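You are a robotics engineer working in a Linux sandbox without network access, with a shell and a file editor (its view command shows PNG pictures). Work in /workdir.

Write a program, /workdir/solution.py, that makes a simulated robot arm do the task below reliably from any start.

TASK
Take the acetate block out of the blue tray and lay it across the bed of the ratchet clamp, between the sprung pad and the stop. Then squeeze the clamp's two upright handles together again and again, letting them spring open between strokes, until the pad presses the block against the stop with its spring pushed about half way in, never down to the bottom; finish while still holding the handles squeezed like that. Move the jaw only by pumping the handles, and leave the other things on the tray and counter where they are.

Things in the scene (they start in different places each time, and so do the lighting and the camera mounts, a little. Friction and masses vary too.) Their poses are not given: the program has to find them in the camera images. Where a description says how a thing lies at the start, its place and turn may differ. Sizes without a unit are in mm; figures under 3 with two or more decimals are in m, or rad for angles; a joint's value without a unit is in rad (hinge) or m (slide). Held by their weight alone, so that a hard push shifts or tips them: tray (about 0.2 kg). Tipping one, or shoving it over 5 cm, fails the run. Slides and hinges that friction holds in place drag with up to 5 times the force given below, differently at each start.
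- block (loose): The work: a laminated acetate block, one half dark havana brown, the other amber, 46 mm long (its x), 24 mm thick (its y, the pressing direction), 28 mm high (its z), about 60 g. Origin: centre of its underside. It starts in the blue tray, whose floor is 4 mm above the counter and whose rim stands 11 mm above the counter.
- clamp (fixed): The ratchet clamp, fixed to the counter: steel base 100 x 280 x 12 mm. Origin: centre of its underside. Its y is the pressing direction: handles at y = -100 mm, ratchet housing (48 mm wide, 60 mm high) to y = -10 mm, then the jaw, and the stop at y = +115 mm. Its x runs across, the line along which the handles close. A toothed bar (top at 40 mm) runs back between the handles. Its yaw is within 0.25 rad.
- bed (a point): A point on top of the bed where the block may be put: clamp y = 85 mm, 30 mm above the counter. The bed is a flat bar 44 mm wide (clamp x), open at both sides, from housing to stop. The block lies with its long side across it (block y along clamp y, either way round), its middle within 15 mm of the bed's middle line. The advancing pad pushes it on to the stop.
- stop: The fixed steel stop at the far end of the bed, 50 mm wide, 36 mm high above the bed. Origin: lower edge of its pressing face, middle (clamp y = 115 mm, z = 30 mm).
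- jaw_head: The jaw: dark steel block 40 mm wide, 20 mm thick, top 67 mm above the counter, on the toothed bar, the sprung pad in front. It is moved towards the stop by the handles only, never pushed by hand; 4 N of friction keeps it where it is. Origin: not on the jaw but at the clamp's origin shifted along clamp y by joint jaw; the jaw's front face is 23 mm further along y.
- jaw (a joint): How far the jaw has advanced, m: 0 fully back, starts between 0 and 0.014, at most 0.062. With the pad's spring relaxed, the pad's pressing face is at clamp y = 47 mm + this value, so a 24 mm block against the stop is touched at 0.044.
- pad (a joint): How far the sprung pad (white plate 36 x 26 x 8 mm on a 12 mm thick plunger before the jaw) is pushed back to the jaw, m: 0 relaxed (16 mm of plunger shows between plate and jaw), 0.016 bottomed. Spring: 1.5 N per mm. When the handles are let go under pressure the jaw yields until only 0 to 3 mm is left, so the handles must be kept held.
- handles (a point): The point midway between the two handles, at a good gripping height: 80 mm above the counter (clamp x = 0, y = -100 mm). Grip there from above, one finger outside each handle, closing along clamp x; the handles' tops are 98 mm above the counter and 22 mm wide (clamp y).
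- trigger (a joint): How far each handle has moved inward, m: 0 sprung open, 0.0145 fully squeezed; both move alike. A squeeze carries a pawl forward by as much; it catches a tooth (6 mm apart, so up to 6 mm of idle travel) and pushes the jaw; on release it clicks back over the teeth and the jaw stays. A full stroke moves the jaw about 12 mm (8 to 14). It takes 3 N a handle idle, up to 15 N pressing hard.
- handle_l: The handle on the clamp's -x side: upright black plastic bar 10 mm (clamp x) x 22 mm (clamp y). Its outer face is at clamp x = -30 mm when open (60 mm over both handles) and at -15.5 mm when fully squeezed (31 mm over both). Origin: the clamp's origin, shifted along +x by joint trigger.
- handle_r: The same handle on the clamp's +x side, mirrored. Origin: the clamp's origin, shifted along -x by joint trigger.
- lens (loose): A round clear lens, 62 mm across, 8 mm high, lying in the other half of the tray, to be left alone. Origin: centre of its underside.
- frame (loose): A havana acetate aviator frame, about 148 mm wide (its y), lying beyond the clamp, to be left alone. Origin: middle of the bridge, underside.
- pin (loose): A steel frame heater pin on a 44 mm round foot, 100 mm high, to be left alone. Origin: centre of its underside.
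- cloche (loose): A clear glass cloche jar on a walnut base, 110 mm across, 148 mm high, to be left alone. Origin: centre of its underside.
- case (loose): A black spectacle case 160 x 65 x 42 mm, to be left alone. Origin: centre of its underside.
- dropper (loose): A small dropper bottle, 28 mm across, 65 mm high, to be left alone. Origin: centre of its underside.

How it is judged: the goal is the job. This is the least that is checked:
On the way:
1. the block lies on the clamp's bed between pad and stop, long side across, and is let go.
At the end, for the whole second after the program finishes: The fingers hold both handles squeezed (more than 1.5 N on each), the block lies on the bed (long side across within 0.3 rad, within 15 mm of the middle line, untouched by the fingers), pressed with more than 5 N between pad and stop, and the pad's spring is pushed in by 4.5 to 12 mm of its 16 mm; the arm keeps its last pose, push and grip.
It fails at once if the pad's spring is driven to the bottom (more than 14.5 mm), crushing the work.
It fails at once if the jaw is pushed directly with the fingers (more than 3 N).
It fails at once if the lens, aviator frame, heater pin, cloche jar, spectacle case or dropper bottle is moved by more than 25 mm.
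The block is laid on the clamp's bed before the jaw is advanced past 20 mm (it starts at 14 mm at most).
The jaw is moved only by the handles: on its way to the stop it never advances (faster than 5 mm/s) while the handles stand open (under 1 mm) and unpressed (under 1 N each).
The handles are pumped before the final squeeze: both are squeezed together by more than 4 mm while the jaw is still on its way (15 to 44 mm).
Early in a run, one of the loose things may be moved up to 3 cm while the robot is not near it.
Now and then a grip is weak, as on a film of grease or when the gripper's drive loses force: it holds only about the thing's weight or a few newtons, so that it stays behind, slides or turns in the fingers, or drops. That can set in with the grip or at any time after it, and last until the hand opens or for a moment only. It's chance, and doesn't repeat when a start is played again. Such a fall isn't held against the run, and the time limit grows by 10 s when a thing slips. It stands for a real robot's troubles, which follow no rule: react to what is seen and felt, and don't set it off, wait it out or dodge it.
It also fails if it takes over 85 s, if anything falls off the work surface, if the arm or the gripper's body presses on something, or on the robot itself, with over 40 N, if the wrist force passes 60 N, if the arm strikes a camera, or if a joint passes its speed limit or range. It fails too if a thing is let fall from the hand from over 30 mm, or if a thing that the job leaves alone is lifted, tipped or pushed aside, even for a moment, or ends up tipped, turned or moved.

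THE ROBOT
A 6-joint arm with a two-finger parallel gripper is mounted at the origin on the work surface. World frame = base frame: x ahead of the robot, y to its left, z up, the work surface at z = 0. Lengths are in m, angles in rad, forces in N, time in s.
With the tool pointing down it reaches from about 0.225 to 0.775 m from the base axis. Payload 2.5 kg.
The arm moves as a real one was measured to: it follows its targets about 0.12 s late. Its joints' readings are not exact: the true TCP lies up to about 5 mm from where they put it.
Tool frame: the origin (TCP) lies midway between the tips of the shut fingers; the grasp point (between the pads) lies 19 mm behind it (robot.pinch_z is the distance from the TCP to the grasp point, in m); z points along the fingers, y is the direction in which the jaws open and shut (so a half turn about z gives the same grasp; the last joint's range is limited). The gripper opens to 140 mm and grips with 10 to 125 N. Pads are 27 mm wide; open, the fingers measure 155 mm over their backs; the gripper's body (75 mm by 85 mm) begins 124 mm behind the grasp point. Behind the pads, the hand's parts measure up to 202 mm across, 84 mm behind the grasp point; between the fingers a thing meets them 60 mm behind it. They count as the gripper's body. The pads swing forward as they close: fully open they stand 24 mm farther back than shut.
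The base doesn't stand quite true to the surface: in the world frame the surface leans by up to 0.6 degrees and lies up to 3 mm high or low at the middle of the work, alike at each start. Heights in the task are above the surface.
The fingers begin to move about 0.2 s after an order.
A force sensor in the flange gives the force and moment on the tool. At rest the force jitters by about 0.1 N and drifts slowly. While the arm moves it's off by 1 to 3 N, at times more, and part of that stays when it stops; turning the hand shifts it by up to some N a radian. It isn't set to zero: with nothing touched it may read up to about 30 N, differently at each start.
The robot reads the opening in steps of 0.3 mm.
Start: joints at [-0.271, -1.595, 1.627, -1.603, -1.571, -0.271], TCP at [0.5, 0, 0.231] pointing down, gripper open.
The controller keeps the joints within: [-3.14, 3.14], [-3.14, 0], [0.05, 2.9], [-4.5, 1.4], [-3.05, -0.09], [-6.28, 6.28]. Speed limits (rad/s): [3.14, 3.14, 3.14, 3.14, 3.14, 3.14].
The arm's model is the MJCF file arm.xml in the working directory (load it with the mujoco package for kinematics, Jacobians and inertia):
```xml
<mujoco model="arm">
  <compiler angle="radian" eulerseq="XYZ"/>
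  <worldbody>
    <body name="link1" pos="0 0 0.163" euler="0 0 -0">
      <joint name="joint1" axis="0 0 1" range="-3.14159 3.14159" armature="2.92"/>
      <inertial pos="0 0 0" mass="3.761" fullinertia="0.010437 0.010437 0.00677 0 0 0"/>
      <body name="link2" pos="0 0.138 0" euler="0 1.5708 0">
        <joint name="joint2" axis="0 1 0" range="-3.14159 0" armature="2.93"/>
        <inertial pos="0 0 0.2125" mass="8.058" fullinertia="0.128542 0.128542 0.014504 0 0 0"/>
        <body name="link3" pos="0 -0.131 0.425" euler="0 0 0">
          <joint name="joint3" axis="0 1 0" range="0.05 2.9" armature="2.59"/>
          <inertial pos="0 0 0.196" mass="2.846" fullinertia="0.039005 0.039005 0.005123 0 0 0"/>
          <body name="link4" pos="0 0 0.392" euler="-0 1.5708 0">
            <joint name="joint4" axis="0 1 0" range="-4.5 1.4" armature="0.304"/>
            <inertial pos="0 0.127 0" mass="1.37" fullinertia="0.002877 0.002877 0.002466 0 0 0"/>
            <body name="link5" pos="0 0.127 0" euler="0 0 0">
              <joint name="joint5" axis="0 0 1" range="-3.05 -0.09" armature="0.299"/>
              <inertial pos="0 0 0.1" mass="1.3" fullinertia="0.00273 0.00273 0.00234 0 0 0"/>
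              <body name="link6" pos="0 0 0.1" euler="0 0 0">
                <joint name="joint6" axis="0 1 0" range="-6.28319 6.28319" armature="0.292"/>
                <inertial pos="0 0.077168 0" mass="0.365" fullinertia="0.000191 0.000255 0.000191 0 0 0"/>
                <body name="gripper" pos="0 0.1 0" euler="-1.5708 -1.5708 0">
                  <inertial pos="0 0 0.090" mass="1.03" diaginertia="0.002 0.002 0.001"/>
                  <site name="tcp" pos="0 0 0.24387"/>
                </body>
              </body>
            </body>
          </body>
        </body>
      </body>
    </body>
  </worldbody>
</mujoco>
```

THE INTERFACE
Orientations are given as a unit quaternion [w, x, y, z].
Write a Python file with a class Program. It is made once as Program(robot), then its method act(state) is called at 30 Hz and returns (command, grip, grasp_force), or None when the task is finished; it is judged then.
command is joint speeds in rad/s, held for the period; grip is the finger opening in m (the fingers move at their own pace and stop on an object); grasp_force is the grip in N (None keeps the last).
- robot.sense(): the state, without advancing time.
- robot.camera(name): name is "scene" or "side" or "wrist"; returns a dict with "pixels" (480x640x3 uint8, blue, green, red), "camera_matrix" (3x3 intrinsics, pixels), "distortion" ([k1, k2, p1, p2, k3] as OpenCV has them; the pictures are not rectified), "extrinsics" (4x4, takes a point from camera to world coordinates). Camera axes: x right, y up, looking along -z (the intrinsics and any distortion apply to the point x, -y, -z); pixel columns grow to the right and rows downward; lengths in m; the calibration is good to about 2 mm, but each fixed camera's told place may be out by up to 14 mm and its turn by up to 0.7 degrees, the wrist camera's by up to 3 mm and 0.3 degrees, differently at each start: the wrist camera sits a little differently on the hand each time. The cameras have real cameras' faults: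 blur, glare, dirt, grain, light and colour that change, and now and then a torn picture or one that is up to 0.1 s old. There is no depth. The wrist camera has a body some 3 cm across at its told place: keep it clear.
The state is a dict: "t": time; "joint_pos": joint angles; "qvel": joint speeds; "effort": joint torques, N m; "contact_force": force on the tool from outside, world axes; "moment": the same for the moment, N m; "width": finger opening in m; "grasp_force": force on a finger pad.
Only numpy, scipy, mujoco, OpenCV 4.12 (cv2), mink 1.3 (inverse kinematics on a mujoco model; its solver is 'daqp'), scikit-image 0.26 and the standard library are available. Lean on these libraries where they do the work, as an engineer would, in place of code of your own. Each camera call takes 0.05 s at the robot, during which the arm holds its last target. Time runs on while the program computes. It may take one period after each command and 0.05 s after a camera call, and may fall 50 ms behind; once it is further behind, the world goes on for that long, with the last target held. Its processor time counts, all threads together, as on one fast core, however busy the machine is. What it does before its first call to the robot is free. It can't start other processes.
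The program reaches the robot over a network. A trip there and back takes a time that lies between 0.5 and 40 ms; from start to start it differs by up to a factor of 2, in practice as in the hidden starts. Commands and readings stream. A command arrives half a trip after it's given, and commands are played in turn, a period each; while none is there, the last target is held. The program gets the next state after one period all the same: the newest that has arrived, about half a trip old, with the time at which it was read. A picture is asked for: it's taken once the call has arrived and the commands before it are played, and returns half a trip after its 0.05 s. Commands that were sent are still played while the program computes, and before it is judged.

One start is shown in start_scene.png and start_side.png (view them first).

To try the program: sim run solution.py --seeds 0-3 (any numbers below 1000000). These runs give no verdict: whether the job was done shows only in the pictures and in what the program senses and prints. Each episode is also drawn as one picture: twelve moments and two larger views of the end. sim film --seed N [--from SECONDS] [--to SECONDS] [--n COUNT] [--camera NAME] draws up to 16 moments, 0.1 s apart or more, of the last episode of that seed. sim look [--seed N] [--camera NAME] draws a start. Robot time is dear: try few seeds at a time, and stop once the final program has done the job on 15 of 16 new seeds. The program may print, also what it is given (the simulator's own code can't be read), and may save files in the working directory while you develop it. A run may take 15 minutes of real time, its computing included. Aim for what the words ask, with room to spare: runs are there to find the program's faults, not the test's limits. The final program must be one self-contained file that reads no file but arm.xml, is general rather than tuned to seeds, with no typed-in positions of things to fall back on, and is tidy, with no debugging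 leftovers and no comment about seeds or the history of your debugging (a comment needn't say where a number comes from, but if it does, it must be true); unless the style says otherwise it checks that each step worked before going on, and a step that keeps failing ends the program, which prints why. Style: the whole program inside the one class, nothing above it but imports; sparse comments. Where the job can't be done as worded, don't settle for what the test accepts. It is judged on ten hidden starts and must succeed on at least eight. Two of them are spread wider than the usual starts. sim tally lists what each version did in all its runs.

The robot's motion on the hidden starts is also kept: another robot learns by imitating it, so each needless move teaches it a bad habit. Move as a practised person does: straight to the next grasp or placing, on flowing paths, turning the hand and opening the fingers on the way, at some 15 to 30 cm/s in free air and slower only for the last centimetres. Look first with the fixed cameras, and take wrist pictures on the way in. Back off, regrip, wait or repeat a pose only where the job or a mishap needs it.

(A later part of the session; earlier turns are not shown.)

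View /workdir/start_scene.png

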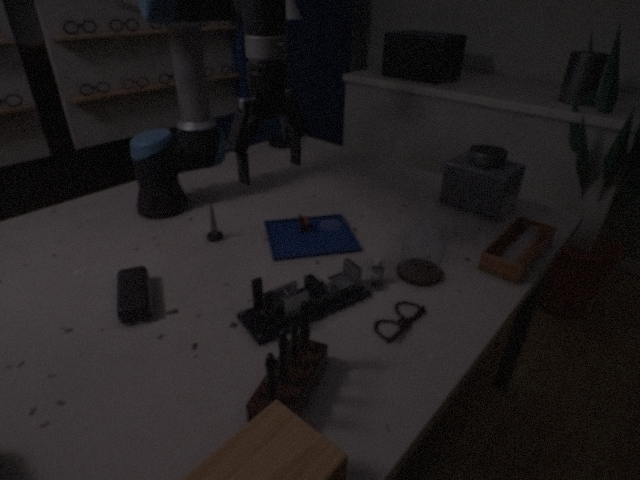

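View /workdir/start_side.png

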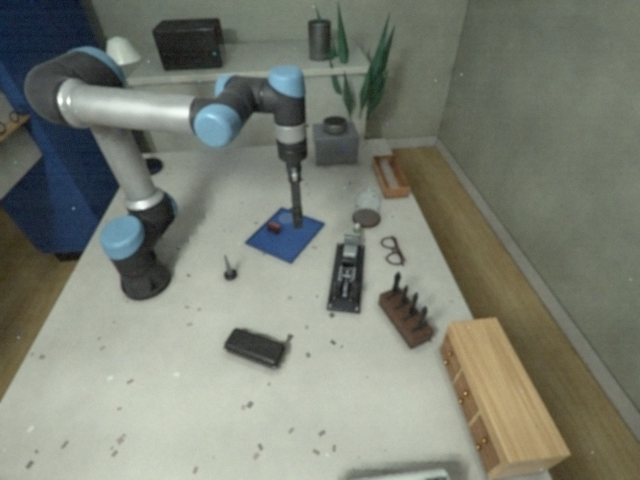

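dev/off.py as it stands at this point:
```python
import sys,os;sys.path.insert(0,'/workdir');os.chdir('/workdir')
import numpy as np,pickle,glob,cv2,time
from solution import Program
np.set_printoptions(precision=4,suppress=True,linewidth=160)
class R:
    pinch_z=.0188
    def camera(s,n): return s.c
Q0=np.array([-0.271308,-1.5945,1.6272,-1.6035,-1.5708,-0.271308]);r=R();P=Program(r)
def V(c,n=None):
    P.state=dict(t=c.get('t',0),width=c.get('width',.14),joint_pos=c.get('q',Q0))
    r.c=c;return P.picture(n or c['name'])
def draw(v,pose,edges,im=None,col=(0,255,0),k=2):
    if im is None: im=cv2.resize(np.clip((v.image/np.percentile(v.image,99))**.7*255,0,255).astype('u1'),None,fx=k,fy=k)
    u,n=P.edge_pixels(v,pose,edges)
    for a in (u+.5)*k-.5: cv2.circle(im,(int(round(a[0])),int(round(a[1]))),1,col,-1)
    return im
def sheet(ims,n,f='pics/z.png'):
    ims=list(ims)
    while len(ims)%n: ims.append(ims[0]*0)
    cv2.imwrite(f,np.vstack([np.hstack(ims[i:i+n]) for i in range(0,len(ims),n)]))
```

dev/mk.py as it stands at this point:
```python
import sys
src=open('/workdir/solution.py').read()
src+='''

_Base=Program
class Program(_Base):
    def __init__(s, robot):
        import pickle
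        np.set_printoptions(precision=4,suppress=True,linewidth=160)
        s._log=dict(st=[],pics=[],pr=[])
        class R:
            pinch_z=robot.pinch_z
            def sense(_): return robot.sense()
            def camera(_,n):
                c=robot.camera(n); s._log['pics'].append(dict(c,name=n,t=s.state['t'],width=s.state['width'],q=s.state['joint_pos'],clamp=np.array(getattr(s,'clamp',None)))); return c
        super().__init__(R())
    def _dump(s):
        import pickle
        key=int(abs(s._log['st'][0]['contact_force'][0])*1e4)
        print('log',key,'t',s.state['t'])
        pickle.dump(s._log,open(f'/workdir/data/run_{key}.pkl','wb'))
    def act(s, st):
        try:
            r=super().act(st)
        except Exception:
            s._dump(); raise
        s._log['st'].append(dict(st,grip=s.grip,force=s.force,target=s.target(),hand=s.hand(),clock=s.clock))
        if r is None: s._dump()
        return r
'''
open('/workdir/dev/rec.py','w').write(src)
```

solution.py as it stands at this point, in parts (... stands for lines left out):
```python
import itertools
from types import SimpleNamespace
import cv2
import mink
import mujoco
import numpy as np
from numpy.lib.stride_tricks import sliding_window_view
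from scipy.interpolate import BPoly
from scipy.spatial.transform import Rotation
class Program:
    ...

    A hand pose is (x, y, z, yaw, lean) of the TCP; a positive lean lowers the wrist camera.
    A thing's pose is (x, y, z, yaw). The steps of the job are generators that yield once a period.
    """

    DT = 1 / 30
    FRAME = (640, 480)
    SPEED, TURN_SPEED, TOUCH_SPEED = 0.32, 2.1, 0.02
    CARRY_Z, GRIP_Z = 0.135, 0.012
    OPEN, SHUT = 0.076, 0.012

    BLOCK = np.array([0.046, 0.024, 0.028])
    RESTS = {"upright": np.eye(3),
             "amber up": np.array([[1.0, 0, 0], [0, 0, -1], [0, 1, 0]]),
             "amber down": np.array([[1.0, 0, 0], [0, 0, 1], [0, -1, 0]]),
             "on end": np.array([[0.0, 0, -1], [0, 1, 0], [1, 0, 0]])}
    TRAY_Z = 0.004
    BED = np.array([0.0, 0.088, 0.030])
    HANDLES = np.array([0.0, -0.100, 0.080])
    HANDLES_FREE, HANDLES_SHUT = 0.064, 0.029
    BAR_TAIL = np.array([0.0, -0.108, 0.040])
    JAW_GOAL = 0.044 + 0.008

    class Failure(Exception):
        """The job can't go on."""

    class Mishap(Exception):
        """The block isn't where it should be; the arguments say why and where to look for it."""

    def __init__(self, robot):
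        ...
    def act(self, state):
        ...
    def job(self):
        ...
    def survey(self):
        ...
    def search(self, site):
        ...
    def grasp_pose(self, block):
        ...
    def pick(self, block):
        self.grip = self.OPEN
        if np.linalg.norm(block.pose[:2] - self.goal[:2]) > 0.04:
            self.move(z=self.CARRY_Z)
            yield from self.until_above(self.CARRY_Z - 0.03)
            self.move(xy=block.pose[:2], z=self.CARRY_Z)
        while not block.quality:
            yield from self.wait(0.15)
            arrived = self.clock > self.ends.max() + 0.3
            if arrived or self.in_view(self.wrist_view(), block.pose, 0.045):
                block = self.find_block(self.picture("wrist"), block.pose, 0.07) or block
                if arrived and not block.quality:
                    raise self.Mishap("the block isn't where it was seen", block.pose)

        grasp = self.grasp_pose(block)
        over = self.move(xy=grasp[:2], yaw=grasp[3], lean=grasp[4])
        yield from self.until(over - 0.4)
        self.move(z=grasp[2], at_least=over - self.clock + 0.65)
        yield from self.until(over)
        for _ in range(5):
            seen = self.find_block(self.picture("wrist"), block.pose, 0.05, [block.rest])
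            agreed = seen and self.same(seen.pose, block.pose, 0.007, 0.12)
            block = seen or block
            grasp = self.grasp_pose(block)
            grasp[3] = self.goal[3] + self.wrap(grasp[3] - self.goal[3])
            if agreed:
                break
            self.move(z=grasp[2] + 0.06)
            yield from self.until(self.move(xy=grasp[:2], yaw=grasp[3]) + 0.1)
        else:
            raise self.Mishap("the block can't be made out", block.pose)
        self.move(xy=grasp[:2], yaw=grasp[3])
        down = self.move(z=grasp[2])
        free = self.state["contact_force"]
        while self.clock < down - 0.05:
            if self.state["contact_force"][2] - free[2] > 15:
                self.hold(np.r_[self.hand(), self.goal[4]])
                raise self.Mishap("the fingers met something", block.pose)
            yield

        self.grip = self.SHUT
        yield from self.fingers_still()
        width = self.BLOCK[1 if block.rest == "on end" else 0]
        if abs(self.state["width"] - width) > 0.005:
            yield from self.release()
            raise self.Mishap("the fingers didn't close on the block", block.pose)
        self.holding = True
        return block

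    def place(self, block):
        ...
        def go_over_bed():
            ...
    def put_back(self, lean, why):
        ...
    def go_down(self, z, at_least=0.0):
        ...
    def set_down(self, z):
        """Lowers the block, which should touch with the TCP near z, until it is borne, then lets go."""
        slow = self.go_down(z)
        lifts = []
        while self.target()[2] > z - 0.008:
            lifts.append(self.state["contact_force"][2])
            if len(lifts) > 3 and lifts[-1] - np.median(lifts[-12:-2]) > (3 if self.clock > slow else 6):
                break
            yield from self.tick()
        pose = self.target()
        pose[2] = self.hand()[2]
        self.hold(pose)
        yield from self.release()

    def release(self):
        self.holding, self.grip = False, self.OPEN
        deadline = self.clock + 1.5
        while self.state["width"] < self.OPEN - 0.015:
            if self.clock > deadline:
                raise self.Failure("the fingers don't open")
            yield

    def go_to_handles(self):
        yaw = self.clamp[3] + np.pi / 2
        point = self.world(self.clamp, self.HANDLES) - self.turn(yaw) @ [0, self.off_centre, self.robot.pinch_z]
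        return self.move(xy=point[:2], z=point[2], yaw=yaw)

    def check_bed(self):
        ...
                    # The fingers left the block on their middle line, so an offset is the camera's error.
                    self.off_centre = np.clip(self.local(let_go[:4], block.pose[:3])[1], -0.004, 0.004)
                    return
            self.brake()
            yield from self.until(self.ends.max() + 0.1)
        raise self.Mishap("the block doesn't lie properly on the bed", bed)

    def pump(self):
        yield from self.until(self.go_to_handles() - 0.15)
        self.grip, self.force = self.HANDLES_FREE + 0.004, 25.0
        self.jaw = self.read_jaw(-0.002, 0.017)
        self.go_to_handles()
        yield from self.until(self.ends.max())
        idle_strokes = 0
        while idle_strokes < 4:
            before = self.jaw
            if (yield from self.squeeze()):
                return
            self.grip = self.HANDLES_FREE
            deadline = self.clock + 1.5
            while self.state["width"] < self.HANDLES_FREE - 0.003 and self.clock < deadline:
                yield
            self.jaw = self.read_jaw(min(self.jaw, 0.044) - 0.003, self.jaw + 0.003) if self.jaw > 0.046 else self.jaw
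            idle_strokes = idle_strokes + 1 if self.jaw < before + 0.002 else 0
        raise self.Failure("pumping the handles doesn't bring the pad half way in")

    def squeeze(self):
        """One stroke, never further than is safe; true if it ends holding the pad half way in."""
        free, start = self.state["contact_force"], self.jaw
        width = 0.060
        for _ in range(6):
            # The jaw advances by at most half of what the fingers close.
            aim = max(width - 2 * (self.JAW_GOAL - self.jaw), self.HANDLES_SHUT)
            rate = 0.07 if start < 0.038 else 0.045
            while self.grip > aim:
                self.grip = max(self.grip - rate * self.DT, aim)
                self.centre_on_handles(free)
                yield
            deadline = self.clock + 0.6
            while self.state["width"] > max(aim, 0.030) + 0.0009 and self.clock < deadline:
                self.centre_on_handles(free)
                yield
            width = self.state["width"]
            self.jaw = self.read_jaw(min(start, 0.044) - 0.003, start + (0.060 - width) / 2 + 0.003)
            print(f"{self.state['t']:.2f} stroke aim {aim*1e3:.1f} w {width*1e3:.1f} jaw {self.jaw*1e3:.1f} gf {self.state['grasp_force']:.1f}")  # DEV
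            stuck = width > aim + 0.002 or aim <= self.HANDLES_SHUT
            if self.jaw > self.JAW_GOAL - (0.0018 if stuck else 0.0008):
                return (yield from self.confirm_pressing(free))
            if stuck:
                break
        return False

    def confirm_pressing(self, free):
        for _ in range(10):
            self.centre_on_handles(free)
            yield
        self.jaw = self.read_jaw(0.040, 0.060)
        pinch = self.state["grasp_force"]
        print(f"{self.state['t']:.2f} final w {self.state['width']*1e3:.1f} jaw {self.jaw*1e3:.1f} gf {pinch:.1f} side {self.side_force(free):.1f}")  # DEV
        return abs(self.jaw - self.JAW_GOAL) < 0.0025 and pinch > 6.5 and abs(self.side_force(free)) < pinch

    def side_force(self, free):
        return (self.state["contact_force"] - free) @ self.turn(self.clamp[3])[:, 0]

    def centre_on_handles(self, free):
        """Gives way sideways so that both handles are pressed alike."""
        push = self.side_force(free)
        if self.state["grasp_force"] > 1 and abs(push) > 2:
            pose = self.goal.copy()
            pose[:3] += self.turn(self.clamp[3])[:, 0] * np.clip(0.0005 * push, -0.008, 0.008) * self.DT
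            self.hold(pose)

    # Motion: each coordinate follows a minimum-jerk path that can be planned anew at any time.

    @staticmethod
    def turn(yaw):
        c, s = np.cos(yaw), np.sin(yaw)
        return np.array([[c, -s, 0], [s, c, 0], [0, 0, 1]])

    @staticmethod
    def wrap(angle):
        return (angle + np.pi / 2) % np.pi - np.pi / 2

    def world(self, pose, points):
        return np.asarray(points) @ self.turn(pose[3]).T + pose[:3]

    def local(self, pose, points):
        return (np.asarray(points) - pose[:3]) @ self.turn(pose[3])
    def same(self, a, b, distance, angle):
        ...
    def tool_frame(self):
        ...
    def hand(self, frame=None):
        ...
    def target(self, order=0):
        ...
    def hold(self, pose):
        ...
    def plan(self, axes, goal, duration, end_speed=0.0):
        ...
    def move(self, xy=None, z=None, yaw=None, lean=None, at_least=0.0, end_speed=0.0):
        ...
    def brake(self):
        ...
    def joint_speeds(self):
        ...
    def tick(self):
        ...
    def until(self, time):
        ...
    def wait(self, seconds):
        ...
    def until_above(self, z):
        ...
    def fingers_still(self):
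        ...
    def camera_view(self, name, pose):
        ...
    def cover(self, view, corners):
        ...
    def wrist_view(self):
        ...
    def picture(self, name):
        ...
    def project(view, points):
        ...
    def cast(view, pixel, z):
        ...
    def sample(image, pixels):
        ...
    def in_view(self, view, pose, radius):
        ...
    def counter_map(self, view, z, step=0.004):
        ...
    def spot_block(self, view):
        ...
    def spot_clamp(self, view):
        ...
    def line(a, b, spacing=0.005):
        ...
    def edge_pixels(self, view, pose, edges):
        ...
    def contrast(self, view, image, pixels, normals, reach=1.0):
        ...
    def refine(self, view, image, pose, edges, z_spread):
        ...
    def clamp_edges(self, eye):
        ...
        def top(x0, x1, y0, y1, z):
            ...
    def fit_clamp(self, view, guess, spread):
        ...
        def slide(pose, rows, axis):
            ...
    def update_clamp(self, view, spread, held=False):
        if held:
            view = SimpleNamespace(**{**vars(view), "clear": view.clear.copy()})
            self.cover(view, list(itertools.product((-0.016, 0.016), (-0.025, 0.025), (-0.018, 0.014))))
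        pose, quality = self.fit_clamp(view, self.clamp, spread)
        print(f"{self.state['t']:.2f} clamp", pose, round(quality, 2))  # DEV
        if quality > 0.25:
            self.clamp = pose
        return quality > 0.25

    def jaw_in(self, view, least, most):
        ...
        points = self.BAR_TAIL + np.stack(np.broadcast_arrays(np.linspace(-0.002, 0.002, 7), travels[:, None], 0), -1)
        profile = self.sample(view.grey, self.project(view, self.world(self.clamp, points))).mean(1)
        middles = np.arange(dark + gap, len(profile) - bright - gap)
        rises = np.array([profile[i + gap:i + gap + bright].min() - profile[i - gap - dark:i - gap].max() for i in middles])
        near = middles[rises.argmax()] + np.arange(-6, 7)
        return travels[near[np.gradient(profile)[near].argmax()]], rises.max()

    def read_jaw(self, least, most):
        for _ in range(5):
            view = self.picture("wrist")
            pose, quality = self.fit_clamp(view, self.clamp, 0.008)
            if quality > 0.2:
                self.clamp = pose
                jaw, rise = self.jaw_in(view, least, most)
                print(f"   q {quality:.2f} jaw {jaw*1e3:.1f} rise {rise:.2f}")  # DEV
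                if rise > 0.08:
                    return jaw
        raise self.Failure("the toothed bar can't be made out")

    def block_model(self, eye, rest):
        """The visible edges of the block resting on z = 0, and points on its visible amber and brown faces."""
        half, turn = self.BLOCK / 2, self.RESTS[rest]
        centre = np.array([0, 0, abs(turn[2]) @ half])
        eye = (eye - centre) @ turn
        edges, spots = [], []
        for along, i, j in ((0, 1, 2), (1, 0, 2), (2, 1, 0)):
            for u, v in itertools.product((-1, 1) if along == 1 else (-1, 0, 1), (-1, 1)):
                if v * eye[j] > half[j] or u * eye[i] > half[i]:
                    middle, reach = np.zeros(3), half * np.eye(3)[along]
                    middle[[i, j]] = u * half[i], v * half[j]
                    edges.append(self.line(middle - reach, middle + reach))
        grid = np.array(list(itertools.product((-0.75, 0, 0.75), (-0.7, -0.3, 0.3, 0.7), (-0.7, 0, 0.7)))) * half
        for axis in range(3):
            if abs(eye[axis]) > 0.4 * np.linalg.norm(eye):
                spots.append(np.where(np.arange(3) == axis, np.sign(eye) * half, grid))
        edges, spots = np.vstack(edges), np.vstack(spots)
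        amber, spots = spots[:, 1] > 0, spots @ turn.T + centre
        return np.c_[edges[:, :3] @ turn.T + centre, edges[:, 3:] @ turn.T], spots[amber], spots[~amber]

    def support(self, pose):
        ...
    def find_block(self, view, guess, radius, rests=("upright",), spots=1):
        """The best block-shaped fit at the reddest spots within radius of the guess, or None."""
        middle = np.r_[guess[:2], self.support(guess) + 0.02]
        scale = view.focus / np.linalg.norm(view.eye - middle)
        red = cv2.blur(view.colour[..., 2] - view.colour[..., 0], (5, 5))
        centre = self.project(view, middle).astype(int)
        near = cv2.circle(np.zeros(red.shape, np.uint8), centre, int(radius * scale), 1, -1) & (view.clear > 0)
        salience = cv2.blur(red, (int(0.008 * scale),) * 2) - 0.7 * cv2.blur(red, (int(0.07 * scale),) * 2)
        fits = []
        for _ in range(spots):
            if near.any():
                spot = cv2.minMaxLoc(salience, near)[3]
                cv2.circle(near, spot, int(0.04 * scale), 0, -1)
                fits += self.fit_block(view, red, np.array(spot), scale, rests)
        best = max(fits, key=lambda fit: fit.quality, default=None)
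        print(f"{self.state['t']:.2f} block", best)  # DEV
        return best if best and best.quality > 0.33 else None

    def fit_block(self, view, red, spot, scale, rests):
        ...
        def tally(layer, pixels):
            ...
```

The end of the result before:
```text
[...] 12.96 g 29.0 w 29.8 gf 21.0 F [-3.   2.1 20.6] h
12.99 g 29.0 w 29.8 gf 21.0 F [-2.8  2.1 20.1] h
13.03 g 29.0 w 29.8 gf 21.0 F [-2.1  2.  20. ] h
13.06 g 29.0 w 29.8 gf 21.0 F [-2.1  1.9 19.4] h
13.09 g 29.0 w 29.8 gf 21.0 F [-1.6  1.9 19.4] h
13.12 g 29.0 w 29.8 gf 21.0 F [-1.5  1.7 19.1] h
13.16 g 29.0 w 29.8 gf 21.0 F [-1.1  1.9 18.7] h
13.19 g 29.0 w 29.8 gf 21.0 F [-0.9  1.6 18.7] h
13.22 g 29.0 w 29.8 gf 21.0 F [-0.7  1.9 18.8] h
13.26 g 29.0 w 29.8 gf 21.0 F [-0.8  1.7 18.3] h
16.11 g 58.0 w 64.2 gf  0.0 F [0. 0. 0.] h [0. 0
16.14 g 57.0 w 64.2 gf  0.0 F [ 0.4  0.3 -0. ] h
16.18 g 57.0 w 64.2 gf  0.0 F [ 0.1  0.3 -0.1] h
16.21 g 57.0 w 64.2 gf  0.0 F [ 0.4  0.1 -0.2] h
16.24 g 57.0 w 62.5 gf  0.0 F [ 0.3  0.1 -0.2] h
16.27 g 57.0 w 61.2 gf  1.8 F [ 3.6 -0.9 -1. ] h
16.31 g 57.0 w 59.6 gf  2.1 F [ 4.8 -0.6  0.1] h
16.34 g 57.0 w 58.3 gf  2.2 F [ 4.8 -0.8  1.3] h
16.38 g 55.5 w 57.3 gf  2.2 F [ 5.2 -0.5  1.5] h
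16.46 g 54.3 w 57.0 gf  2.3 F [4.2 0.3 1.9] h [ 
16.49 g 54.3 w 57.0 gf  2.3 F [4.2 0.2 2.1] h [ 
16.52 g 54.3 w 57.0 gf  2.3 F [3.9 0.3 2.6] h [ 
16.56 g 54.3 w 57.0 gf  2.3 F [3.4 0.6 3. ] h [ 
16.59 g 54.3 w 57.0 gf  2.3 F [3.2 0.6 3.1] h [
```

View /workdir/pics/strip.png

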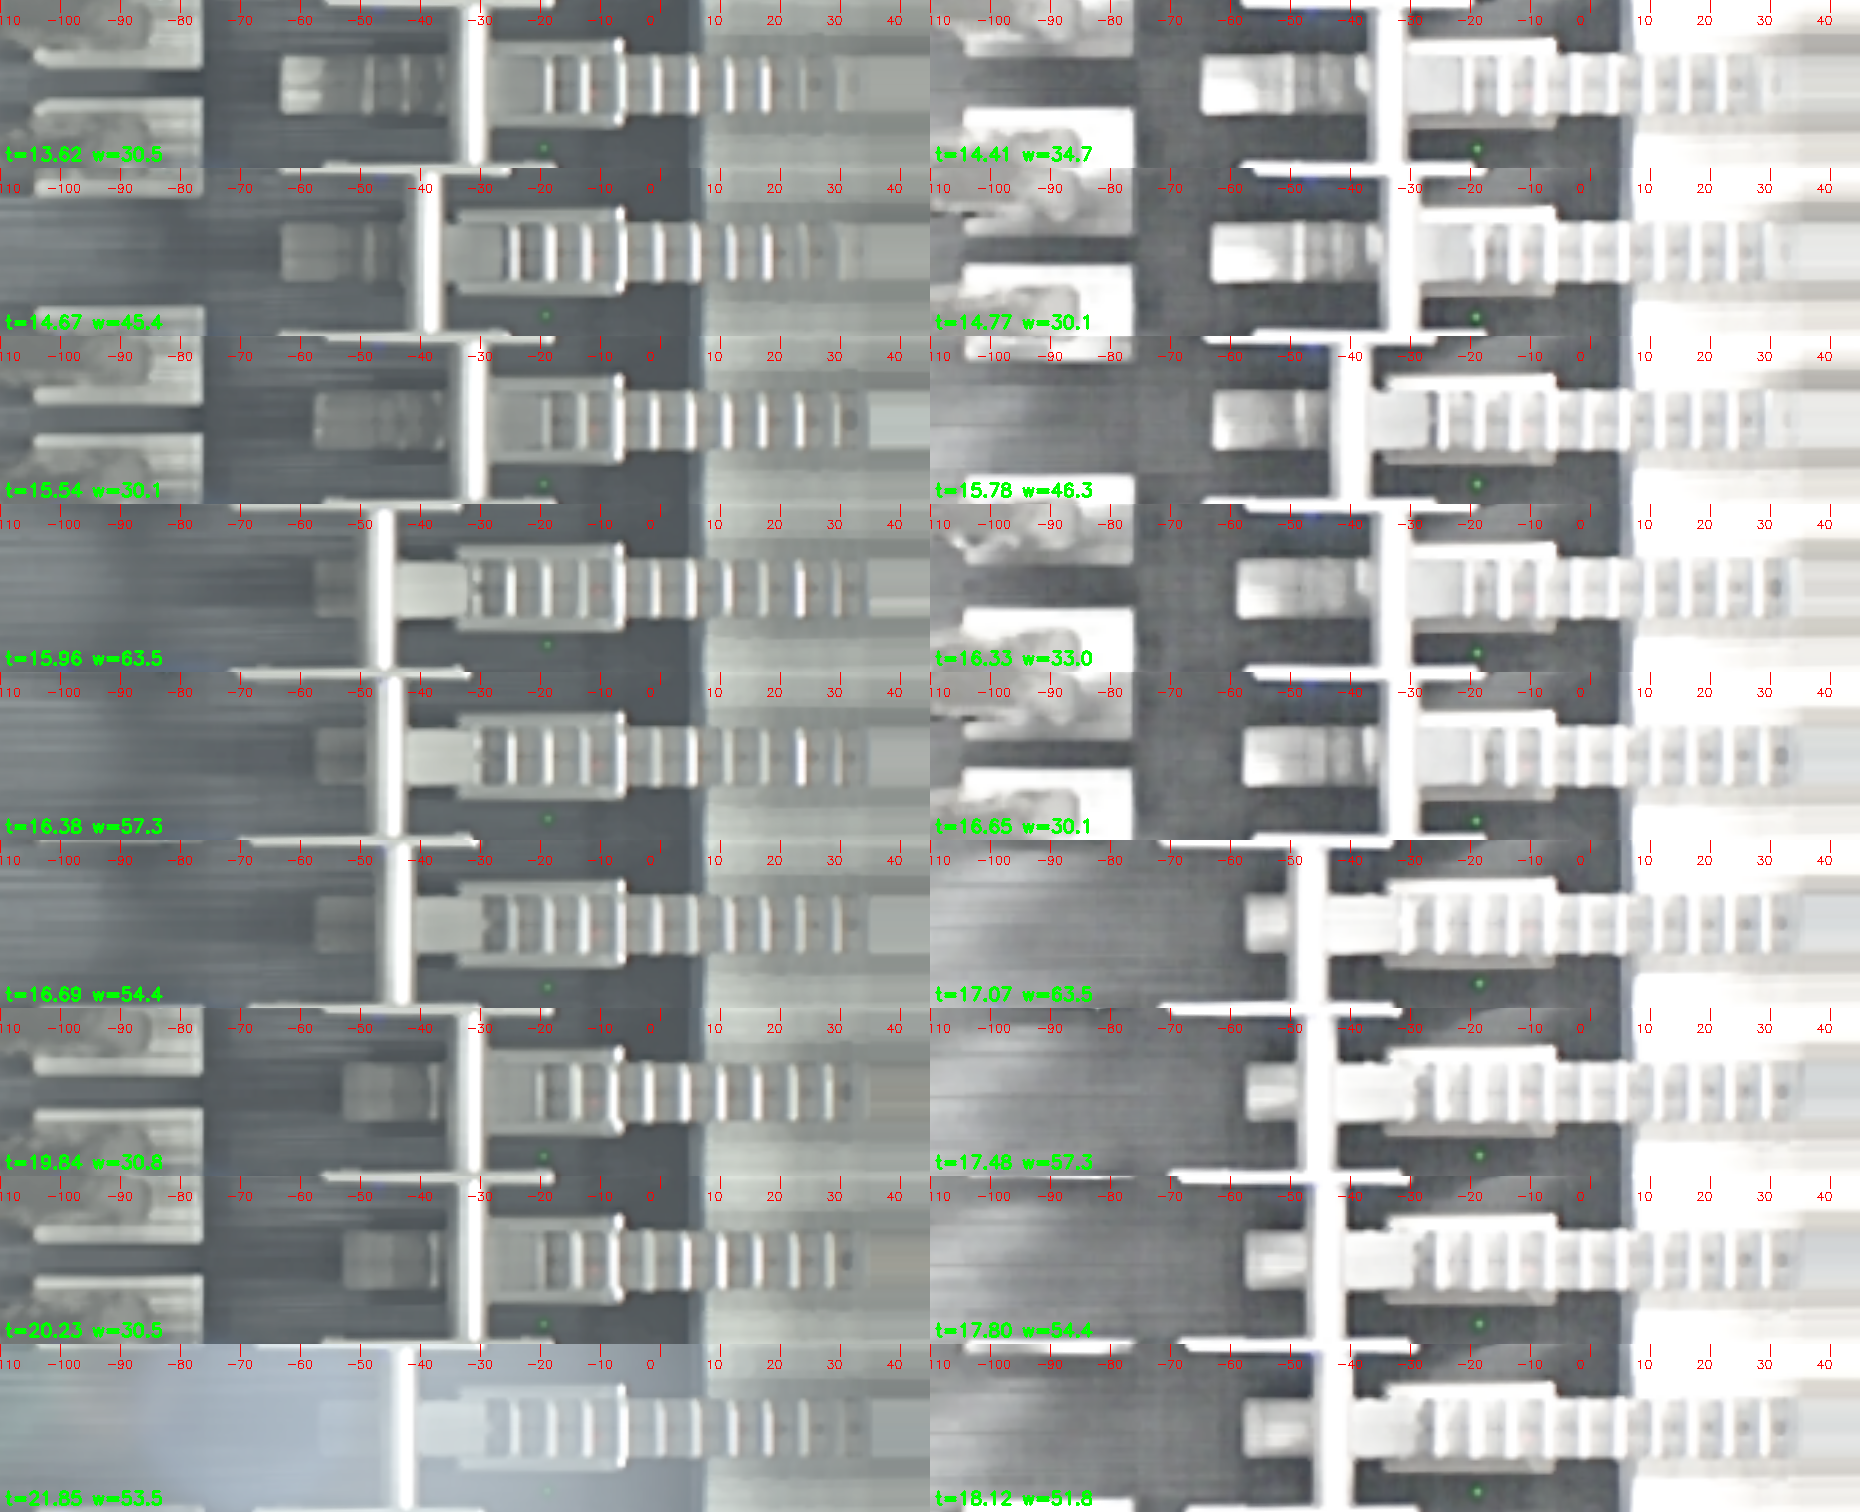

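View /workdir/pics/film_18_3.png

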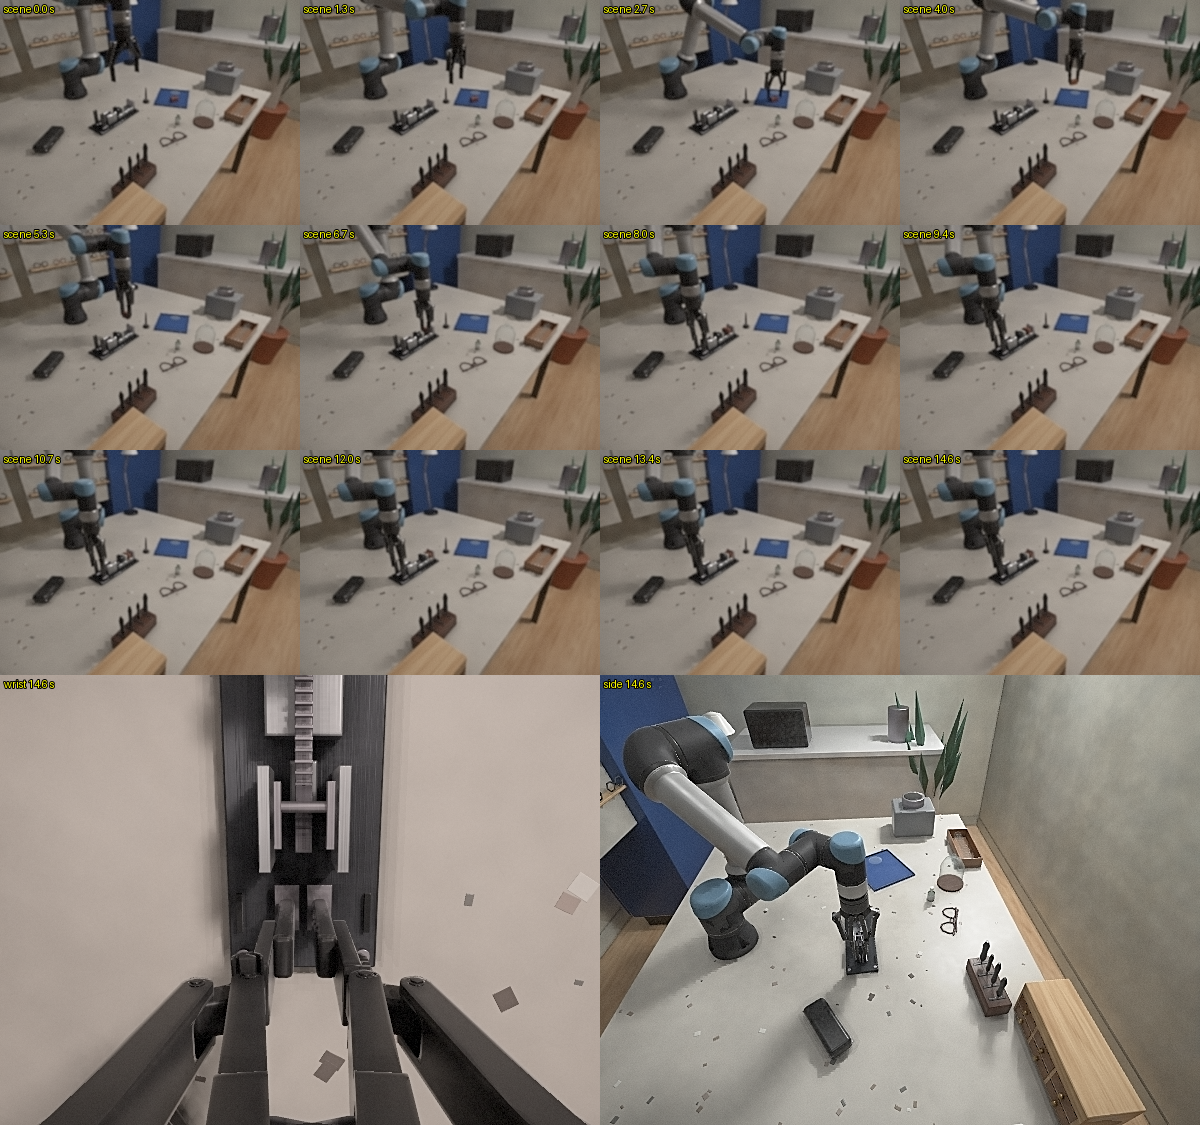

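```bash
cd /workdir; python - <<'E'
s=open('solution.py').read()
a=s.index('    def pump(self):');b=s.index('    def side_force(self')
s=s[:a]+'''    def pump(self):
        yield from self.until(self.go_to_handles() - 0.1)
        self.grip, self.force = self.HANDLES_FREE + 0.004, 40.0
        seen = self.read_jaw(0.0, 0.015)
        self.jaw, self.drags = 0.014 if seen is None else seen, []
        yield from self.until(self.go_to_handles())
        wasted = 0
        for _ in range(16):
            before, free = self.jaw, self.state["contact_force"]
            yield from self.squeeze(free)
            if self.jaw > self.JAW_GOAL - 0.002 and (yield from self.held_firmly(free)):
                return self.report()
            self.grip = self.HANDLES_FREE
            seen = self.read_jaw(before - 0.008, before + 0.016)
            print(f"{self.state['t']:.2f} stroke w {self.state['width']*1e3:.1f} jaw {self.jaw*1e3:.1f} drag {np.median(self.drags or [0]):.1f}")  # DEV
            if seen is not None and self.jaw < self.JAW_TOUCH - 0.002:
                self.jaw = min(seen, self.JAW_TOUCH)
            wasted = wasted + 1 if self.jaw < before + 0.002 else 0
            if wasted == 4:
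                break
            yield from self.open_fingers(self.HANDLES_FREE)
        raise self.Failure("pumping the handles doesn't bring the pad half way in")

    def squeeze(self, free):
        """One stroke: to the handles' end, or until the pad is felt to be half way in."""
        width, moved = self.state["width"], self.clock
        rate = 0.07 if self.jaw < self.JAW_TOUCH - 0.008 else 0.05
        while self.clock < moved + 0.6:
            # The fingers obey late, so the order never runs further ahead than the jaw may still go.
            aim = max(width - 2 * max(self.JAW_GOAL - self.jaw, 0.0005), self.HANDLES_SHUT - 0.004)
            self.grip = min(self.grip, max(self.grip - rate * self.DT, aim))
            self.centre_on_handles(free)
            yield
            closed, width = width - self.state["width"], self.state["width"]
            if closed > 0:
                moved = self.clock
                pushing = self.feel_jaw(closed)
                if width < self.HANDLES_SHUT - 0.0005 or (pushing and self.jaw > self.JAW_GOAL - 0.0007):
                    return

    def feel_jaw(self, closed):
        """Follows the jaw by the fingers' travel, and the pad's spring by the force above the jaw's drag."""
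        width, pinch = self.state["width"], self.state["grasp_force"]
        if pinch < 3.6 or width > self.HANDLES_OPEN:
            return False
        self.jaw += max(min(closed, width + closed - self.HANDLES_SHUT), 0.0) / 2
        if width > self.HANDLES_SHUT + 0.0002:
            load = 2 * pinch - self.HANDLE_SPRING * (self.HANDLES_OPEN - width)
            if self.jaw < self.JAW_TOUCH - 0.003 and width < 0.040:
                self.drags.append(load)
            pad = (load - np.median(self.drags)) / self.PAD_SPRING if len(self.drags) > 2 else -1.0
            if pad > 0.002 or (pad > -0.002 and self.jaw > self.JAW_TOUCH + 0.002):
                self.jaw += 0.6 * (self.JAW_TOUCH + max(pad, 0.0) - self.jaw)
            if self.jaw > 0.040: print(f"      w {width*1e3:.1f} pad {pad*1e3:.1f} jaw {self.jaw*1e3:.1f}")  # DEV
        return True

    def held_firmly(self, free):
        """Evens out the two fingers' forces; false if the grip gives way meanwhile."""
        width = self.state["width"]
        for period in range(45):
            self.centre_on_handles(free)
            yield
            pinch = self.state["grasp_force"]
            if self.state["width"] > width + 0.001 or pinch < 4:
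                return False
            if period > 7 and abs(self.side_force(free)) < 0.6 * pinch:
                return True
        return False

    def report(self):
        seen = self.read_jaw(self.JAW_TOUCH - 0.006, self.JAW_TOUCH + 0.016)
        sight = "not seen" if seen is None else f"{1e3 * (seen - self.JAW_TOUCH):.1f} mm as seen"
        print(f"Holding the handles with {self.state['grasp_force']:.0f} N; "
              f"the pad is in by {1e3 * (self.jaw - self.JAW_TOUCH):.1f} mm as felt, {sight}.")

'''+s[b:]
a=s.index('    def release(self):');b=s.index('    def go_to_handles')
s=s[:a]+'''    def open_fingers(self, width, short=0.004):
        self.holding, self.grip = False, width
        deadline = self.clock + 2.0
        while self.state["width"] < width - short:
            if self.clock > deadline:
                raise self.Failure("the fingers don't open")
            yield

'''+s[b:]
s=s.replace('self.release()','self.open_fingers(self.OPEN, 0.015)')
a=s.index('    def read_jaw(');b=s.index('    def block_model')
s=s[:a]+'''    def read_jaw(self, least, most):
        for _ in range(2):
            view = self.picture("wrist")
            if self.update_clamp(view, 0.008):
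                jaw, rise = self.jaw_in(view, least, most)
                print(f"   seen {jaw*1e3:.1f} rise {rise:.2f}")  # DEV
                if rise > 0.12:
                    return jaw
        return None

'''+s[b:]
s=s.replace('''    HANDLES_FREE, HANDLES_SHUT = 0.064, 0.029
    BAR_TAIL = np.array([0.0, -0.108, 0.040])
    JAW_GOAL = 0.044 + 0.008
''','''    HANDLES_FREE, HANDLES_OPEN, HANDLES_SHUT = 0.064, 0.060, 0.031
    HANDLE_SPRING, PAD_SPRING = 80.0, 1500.0
    BAR_TAIL = np.array([0.0, -0.1085, 0.040])
    JAW_TOUCH, JAW_GOAL = 0.044, 0.052
''').replace('0.32, 2.1, 0.02','0.32, 1.9, 0.02')
s=s.replace('''        print(f"{self.state['t']:.2f} clamp", pose, round(quality, 2))  # DEV''','''        if spread > .008 or quality < .3: print(f"{self.state['t']:.2f} clamp", pose, round(quality, 2))  # DEV''')
s=s.replace('''print(f"{self.state['t']:.2f} block", best)''','''print(f"{self.state['t']:.2f} block", best and (best.pose, best.rest, round(float(best.quality), 2)))''')
open('solution.py','w').write(s)
E
cat > dev/t4.py <<'E'
from off import *
d=pickle.load(open(f'data/run_4510.pkl','rb'))
sheet([c['pixels'] for c in d['pics'] if 18.2<c['t']<19.1 or c['t']>21.2][:6],3,'pics/t4.png')
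E
python dev/t4.py; python dev/mk.py; sim run dev/rec.py --seeds 0,4,5,6
```

View /workdir/pics/t4.png

```text
seed 0: ran (17.55 s)
  peaks (forces smoothed over 0.04 s; joint_speed as a share of its limit): {'wrist_N': 21.09, 'joint_speed': 0.51}
  printed:
    0.00 clamp [ 0.6414 -0.0994 -0.0001  0.0074] 0.63
    1.48 block (array([0.6226, 0.3646, 0.0039, 4.9938]), 'upright', 0.52)
    2.63 block (array([0.6215, 0.3629, 0.0037, 4.9868]), 'upright', 0.58)
    6.29 clamp [ 0.6431 -0.1008  0.0006  0.0069] 0.64
    7.97 clamp [ 0.6434 -0.1012 -0.0011  0.0064] 0.45
    7.97 block (array([ 0.6435, -0.013 ,  0.0288,  0.0043]), 'upright', 0.54)
       seen 7.3 rise 0.37
       seen 21.5 rise 1.00
    9.84 stroke w 29.5 jaw 22.4 drag 15.1
       seen 27.8 rise 1.11
    10.96 stroke w 29.8 jaw 28.8 drag 15.1
       seen 33.5 rise 1.08
    12.07 stroke w 29.8 jaw 35.1 drag 15.1
          w 32.1 pad 0.4 jaw 40.3
       seen 39.8 rise 0.93
    13.19 stroke w 29.8 jaw 40.8 drag 15.1
          w 42.8 pad -1.7 jaw 40.6
          w 41.1 pad 0.7 jaw 41.4
          w 39.5 pad 0.6 jaw 42.2
          w 37.9 pad 0.5 jaw 43.0
          w 36.3 pad 0.7 jaw 43.8
          w 34.7 pad 0.7 jaw 44.6
          w 33.0 pad 1.0 jaw 45.4
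       seen 45.5 rise 0.87
    14.51 stroke w 29.8 jaw 46.4 drag 15.1
          w 43.7 pad -3.3 jaw 47.3
          w 42.4 pad 0.5 jaw 45.9
          w 41.1 pad 2.6 jaw 46.5
          w 39.9 pad 3.2 jaw 47.2
          w 38.2 pad 4.0 jaw 48.0
          w 36.6 pad 4.4 jaw 48.6
          w 35.0 pad 5.7 jaw 49.5
          w 34.7 pad 5.6 jaw 49.6
          w 33.4 pad 6.0 jaw 50.1
          w 31.8 pad 7.0 jaw 51.0
       seen 50.8 rise 0.75
    Holding the handles with 16 N; the pad is in by 7.4 mm as felt, 6.8 mm as seen.
    log 59708 t 16.2
seed 4: ran (14.31 s)
  peaks (forces smoothed over 0.04 s; joint_speed as a share of its limit): {'wrist_N': 18.86, 'joint_speed': 0.46}
  printed:
    0.00 clamp [ 0.6465 -0.1924 -0.0021 -0.208 ] 0.66
    0.00 block (array([0.4943, 0.2123, 0.0019, 0.3524]), 'upright', 0.62)
    2.05 block (array([0.4926, 0.2143, 0.0018, 0.3493]), 'upright', 0.53)
    5.63 clamp [ 0.6459 -0.1918 -0.0021 -0.2103] 0.67
    7.29 clamp [ 0.6461 -0.1924 -0.0043 -0.2088] 0.47
    7.29 block (array([ 0.6647, -0.1068,  0.0257,  6.0728]), 'upright', 0.67)
       seen 9.0 rise 0.29
       seen 22.0 rise 1.84
    9.16 stroke w 29.5 jaw 23.0 drag 9.8
       seen 34.3 rise 1.63
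    10.28 stroke w 29.8 jaw 35.2 drag 10.5
          w 43.4 pad 0.0 jaw 41.2
          w 41.1 pad 0.1 jaw 42.4
          w 38.9 pad 0.0 jaw 43.5
          w 36.6 pad 0.1 jaw 44.6
          w 34.3 pad 0.1 jaw 45.8
          w 31.8 pad 1.3 jaw 46.0
       seen 33.8 rise 0.66
    11.39 stroke w 29.8 jaw 46.4 drag 10.5
          w 54.4 pad 1.4 jaw 46.1
          w 53.5 pad 2.7 jaw 46.7
          w 51.8 pad 3.5 jaw 47.5
          w 50.2 pad 4.5 jaw 48.4
          w 48.6 pad 5.2 jaw 49.2
          w 47.0 pad 5.6 jaw 49.7
          w 45.4 pad 6.2 jaw 50.3
          w 43.7 pad 6.9 jaw 51.0
          w 43.4 pad 7.2 jaw 51.2
          w 43.1 pad 7.3 jaw 51.3
       seen 51.8 rise 0.11
       seen 51.8 rise 0.11
    Holding the handles with 12 N; the pad is in by 7.3 mm as felt, not seen.
    log 134411 t 12.9083
seed 5: ran (16.65 s)
  peaks (forces smoothed over 0.04 s; joint_speed as a share of its limit): {'wrist_N': 24.79, 'joint_speed': 0.58}
  printed:
    0.00 clamp [ 0.4708 -0.1672 -0.0023 -0.0497] 0.65
    1.32 block (array([0.4287, 0.2032, 0.0016, 5.7098]), 'upright', 0.6)
    2.38 block (array([0.4286, 0.2053, 0.0015, 5.7109]), 'upright', 0.61)
    5.53 clamp [ 0.4702 -0.1643 -0.0019 -0.0469] 0.69
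    7.04 clamp [ 0.4701 -0.1645 -0.0032 -0.0461] 0.57
    7.04 block (array([ 0.4755, -0.0767,  0.027 , -0.0464]), 'upright', 0.59)
       seen 9.3 rise 1.07
       seen 21.8 rise 1.79
    8.94 stroke w 29.5 jaw 23.2 drag 15.5
       seen 27.8 rise 1.87
    10.07 stroke w 29.8 jaw 29.1 drag 15.4
       seen 32.5 rise 1.80
    11.18 stroke w 29.8 jaw 35.1 drag 15.5
       seen 39.8 rise 1.82
    12.30 stroke w 29.8 jaw 39.8 drag 15.6
          w 42.8 pad -2.2 jaw 40.6
          w 41.1 pad 0.1 jaw 41.4
          w 39.5 pad 0.2 jaw 42.2
          w 37.9 pad 0.2 jaw 43.0
          w 36.3 pad 0.2 jaw 43.8
          w 34.7 pad 0.2 jaw 44.6
          w 33.0 pad 0.4 jaw 45.4
       seen 45.0 rise 1.86
    13.62 stroke w 29.8 jaw 46.4 drag 15.6
          w 43.7 pad -3.7 jaw 47.3
          w 42.4 pad 0.1 jaw 45.6
          w 41.1 pad 2.1 jaw 46.2
          w 39.9 pad 2.8 jaw 46.8
          w 38.2 pad 3.5 jaw 47.6
          w 36.6 pad 4.3 jaw 48.3
          w 35.0 pad 5.0 jaw 49.0
          w 34.7 pad 5.2 jaw 49.2
          w 33.4 pad 5.7 jaw 49.8
          w 31.8 pad 6.5 jaw 50.5
       seen 50.8 rise 1.42
    Holding the handles with 24 N; the pad is in by 6.9 mm as felt, 6.8 mm as seen.
    log 22951 t 15.3
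seed 6: ran (15.95 s)
  peaks (forces smoothed over 0.04 s; joint_speed as a share of its limit): {'wrist_N': 27.08, 'joint_speed': 0.75}
  printed:
    0.00 clamp [ 0.4921 -0.0354 -0.0003 -0.064 ] 0.46
    1.48 block (array([0.5754, 0.3881, 0.0036, 4.0703]), 'upright', 0.52)
    2.54 block (array([0.5731, 0.3878, 0.0034, 4.0644]), 'upright', 0.48)
    6.12 clamp [ 0.4935 -0.0355  0.0015 -0.0643] 0.62
    7.91 clamp [ 0.4938 -0.0359 -0.0004 -0.0629] 0.44
    7.91 block (array([0.5003, 0.0521, 0.0293, 6.2019]), 'upright', 0.52)
       seen 13.8 rise 0.64
       seen 28.3 rise 0.85
    9.78 stroke w 29.5 jaw 28.9 drag 15.3
       seen 34.0 rise 0.49
    10.89 stroke w 29.8 jaw 35.6 drag 15.6
          w 32.1 pad 0.2 jaw 40.8
       seen 26.0 rise 0.16
    12.01 stroke w 29.8 jaw 41.3 drag 15.9
       seen 33.0 rise 0.18
    13.12 stroke w 29.8 jaw 33.3 drag 15.9
          w 41.5 pad 2.2 jaw 41.8
          w 39.2 pad 3.1 jaw 45.4
          w 36.6 pad 4.1 jaw 47.5
          w 34.3 pad 4.9 jaw 48.8
          w 32.1 pad 6.0 jaw 50.0
       seen 51.3 rise 0.03
       seen 51.3 rise 0.04
    Holding the handles with 38 N; the pad is in by 6.5 mm as felt, not seen.
    log 55106 t 14.55
seed 0 drawn, picture: /workdir/pics/film_22_0.png
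seed 4 drawn, picture: /workdir/pics/film_22_4.png
seed 5 drawn, picture: /workdir/pics/film_22_5.png
seed 6 drawn, picture: /workdir/pics/film_22_6.png
4 run
```

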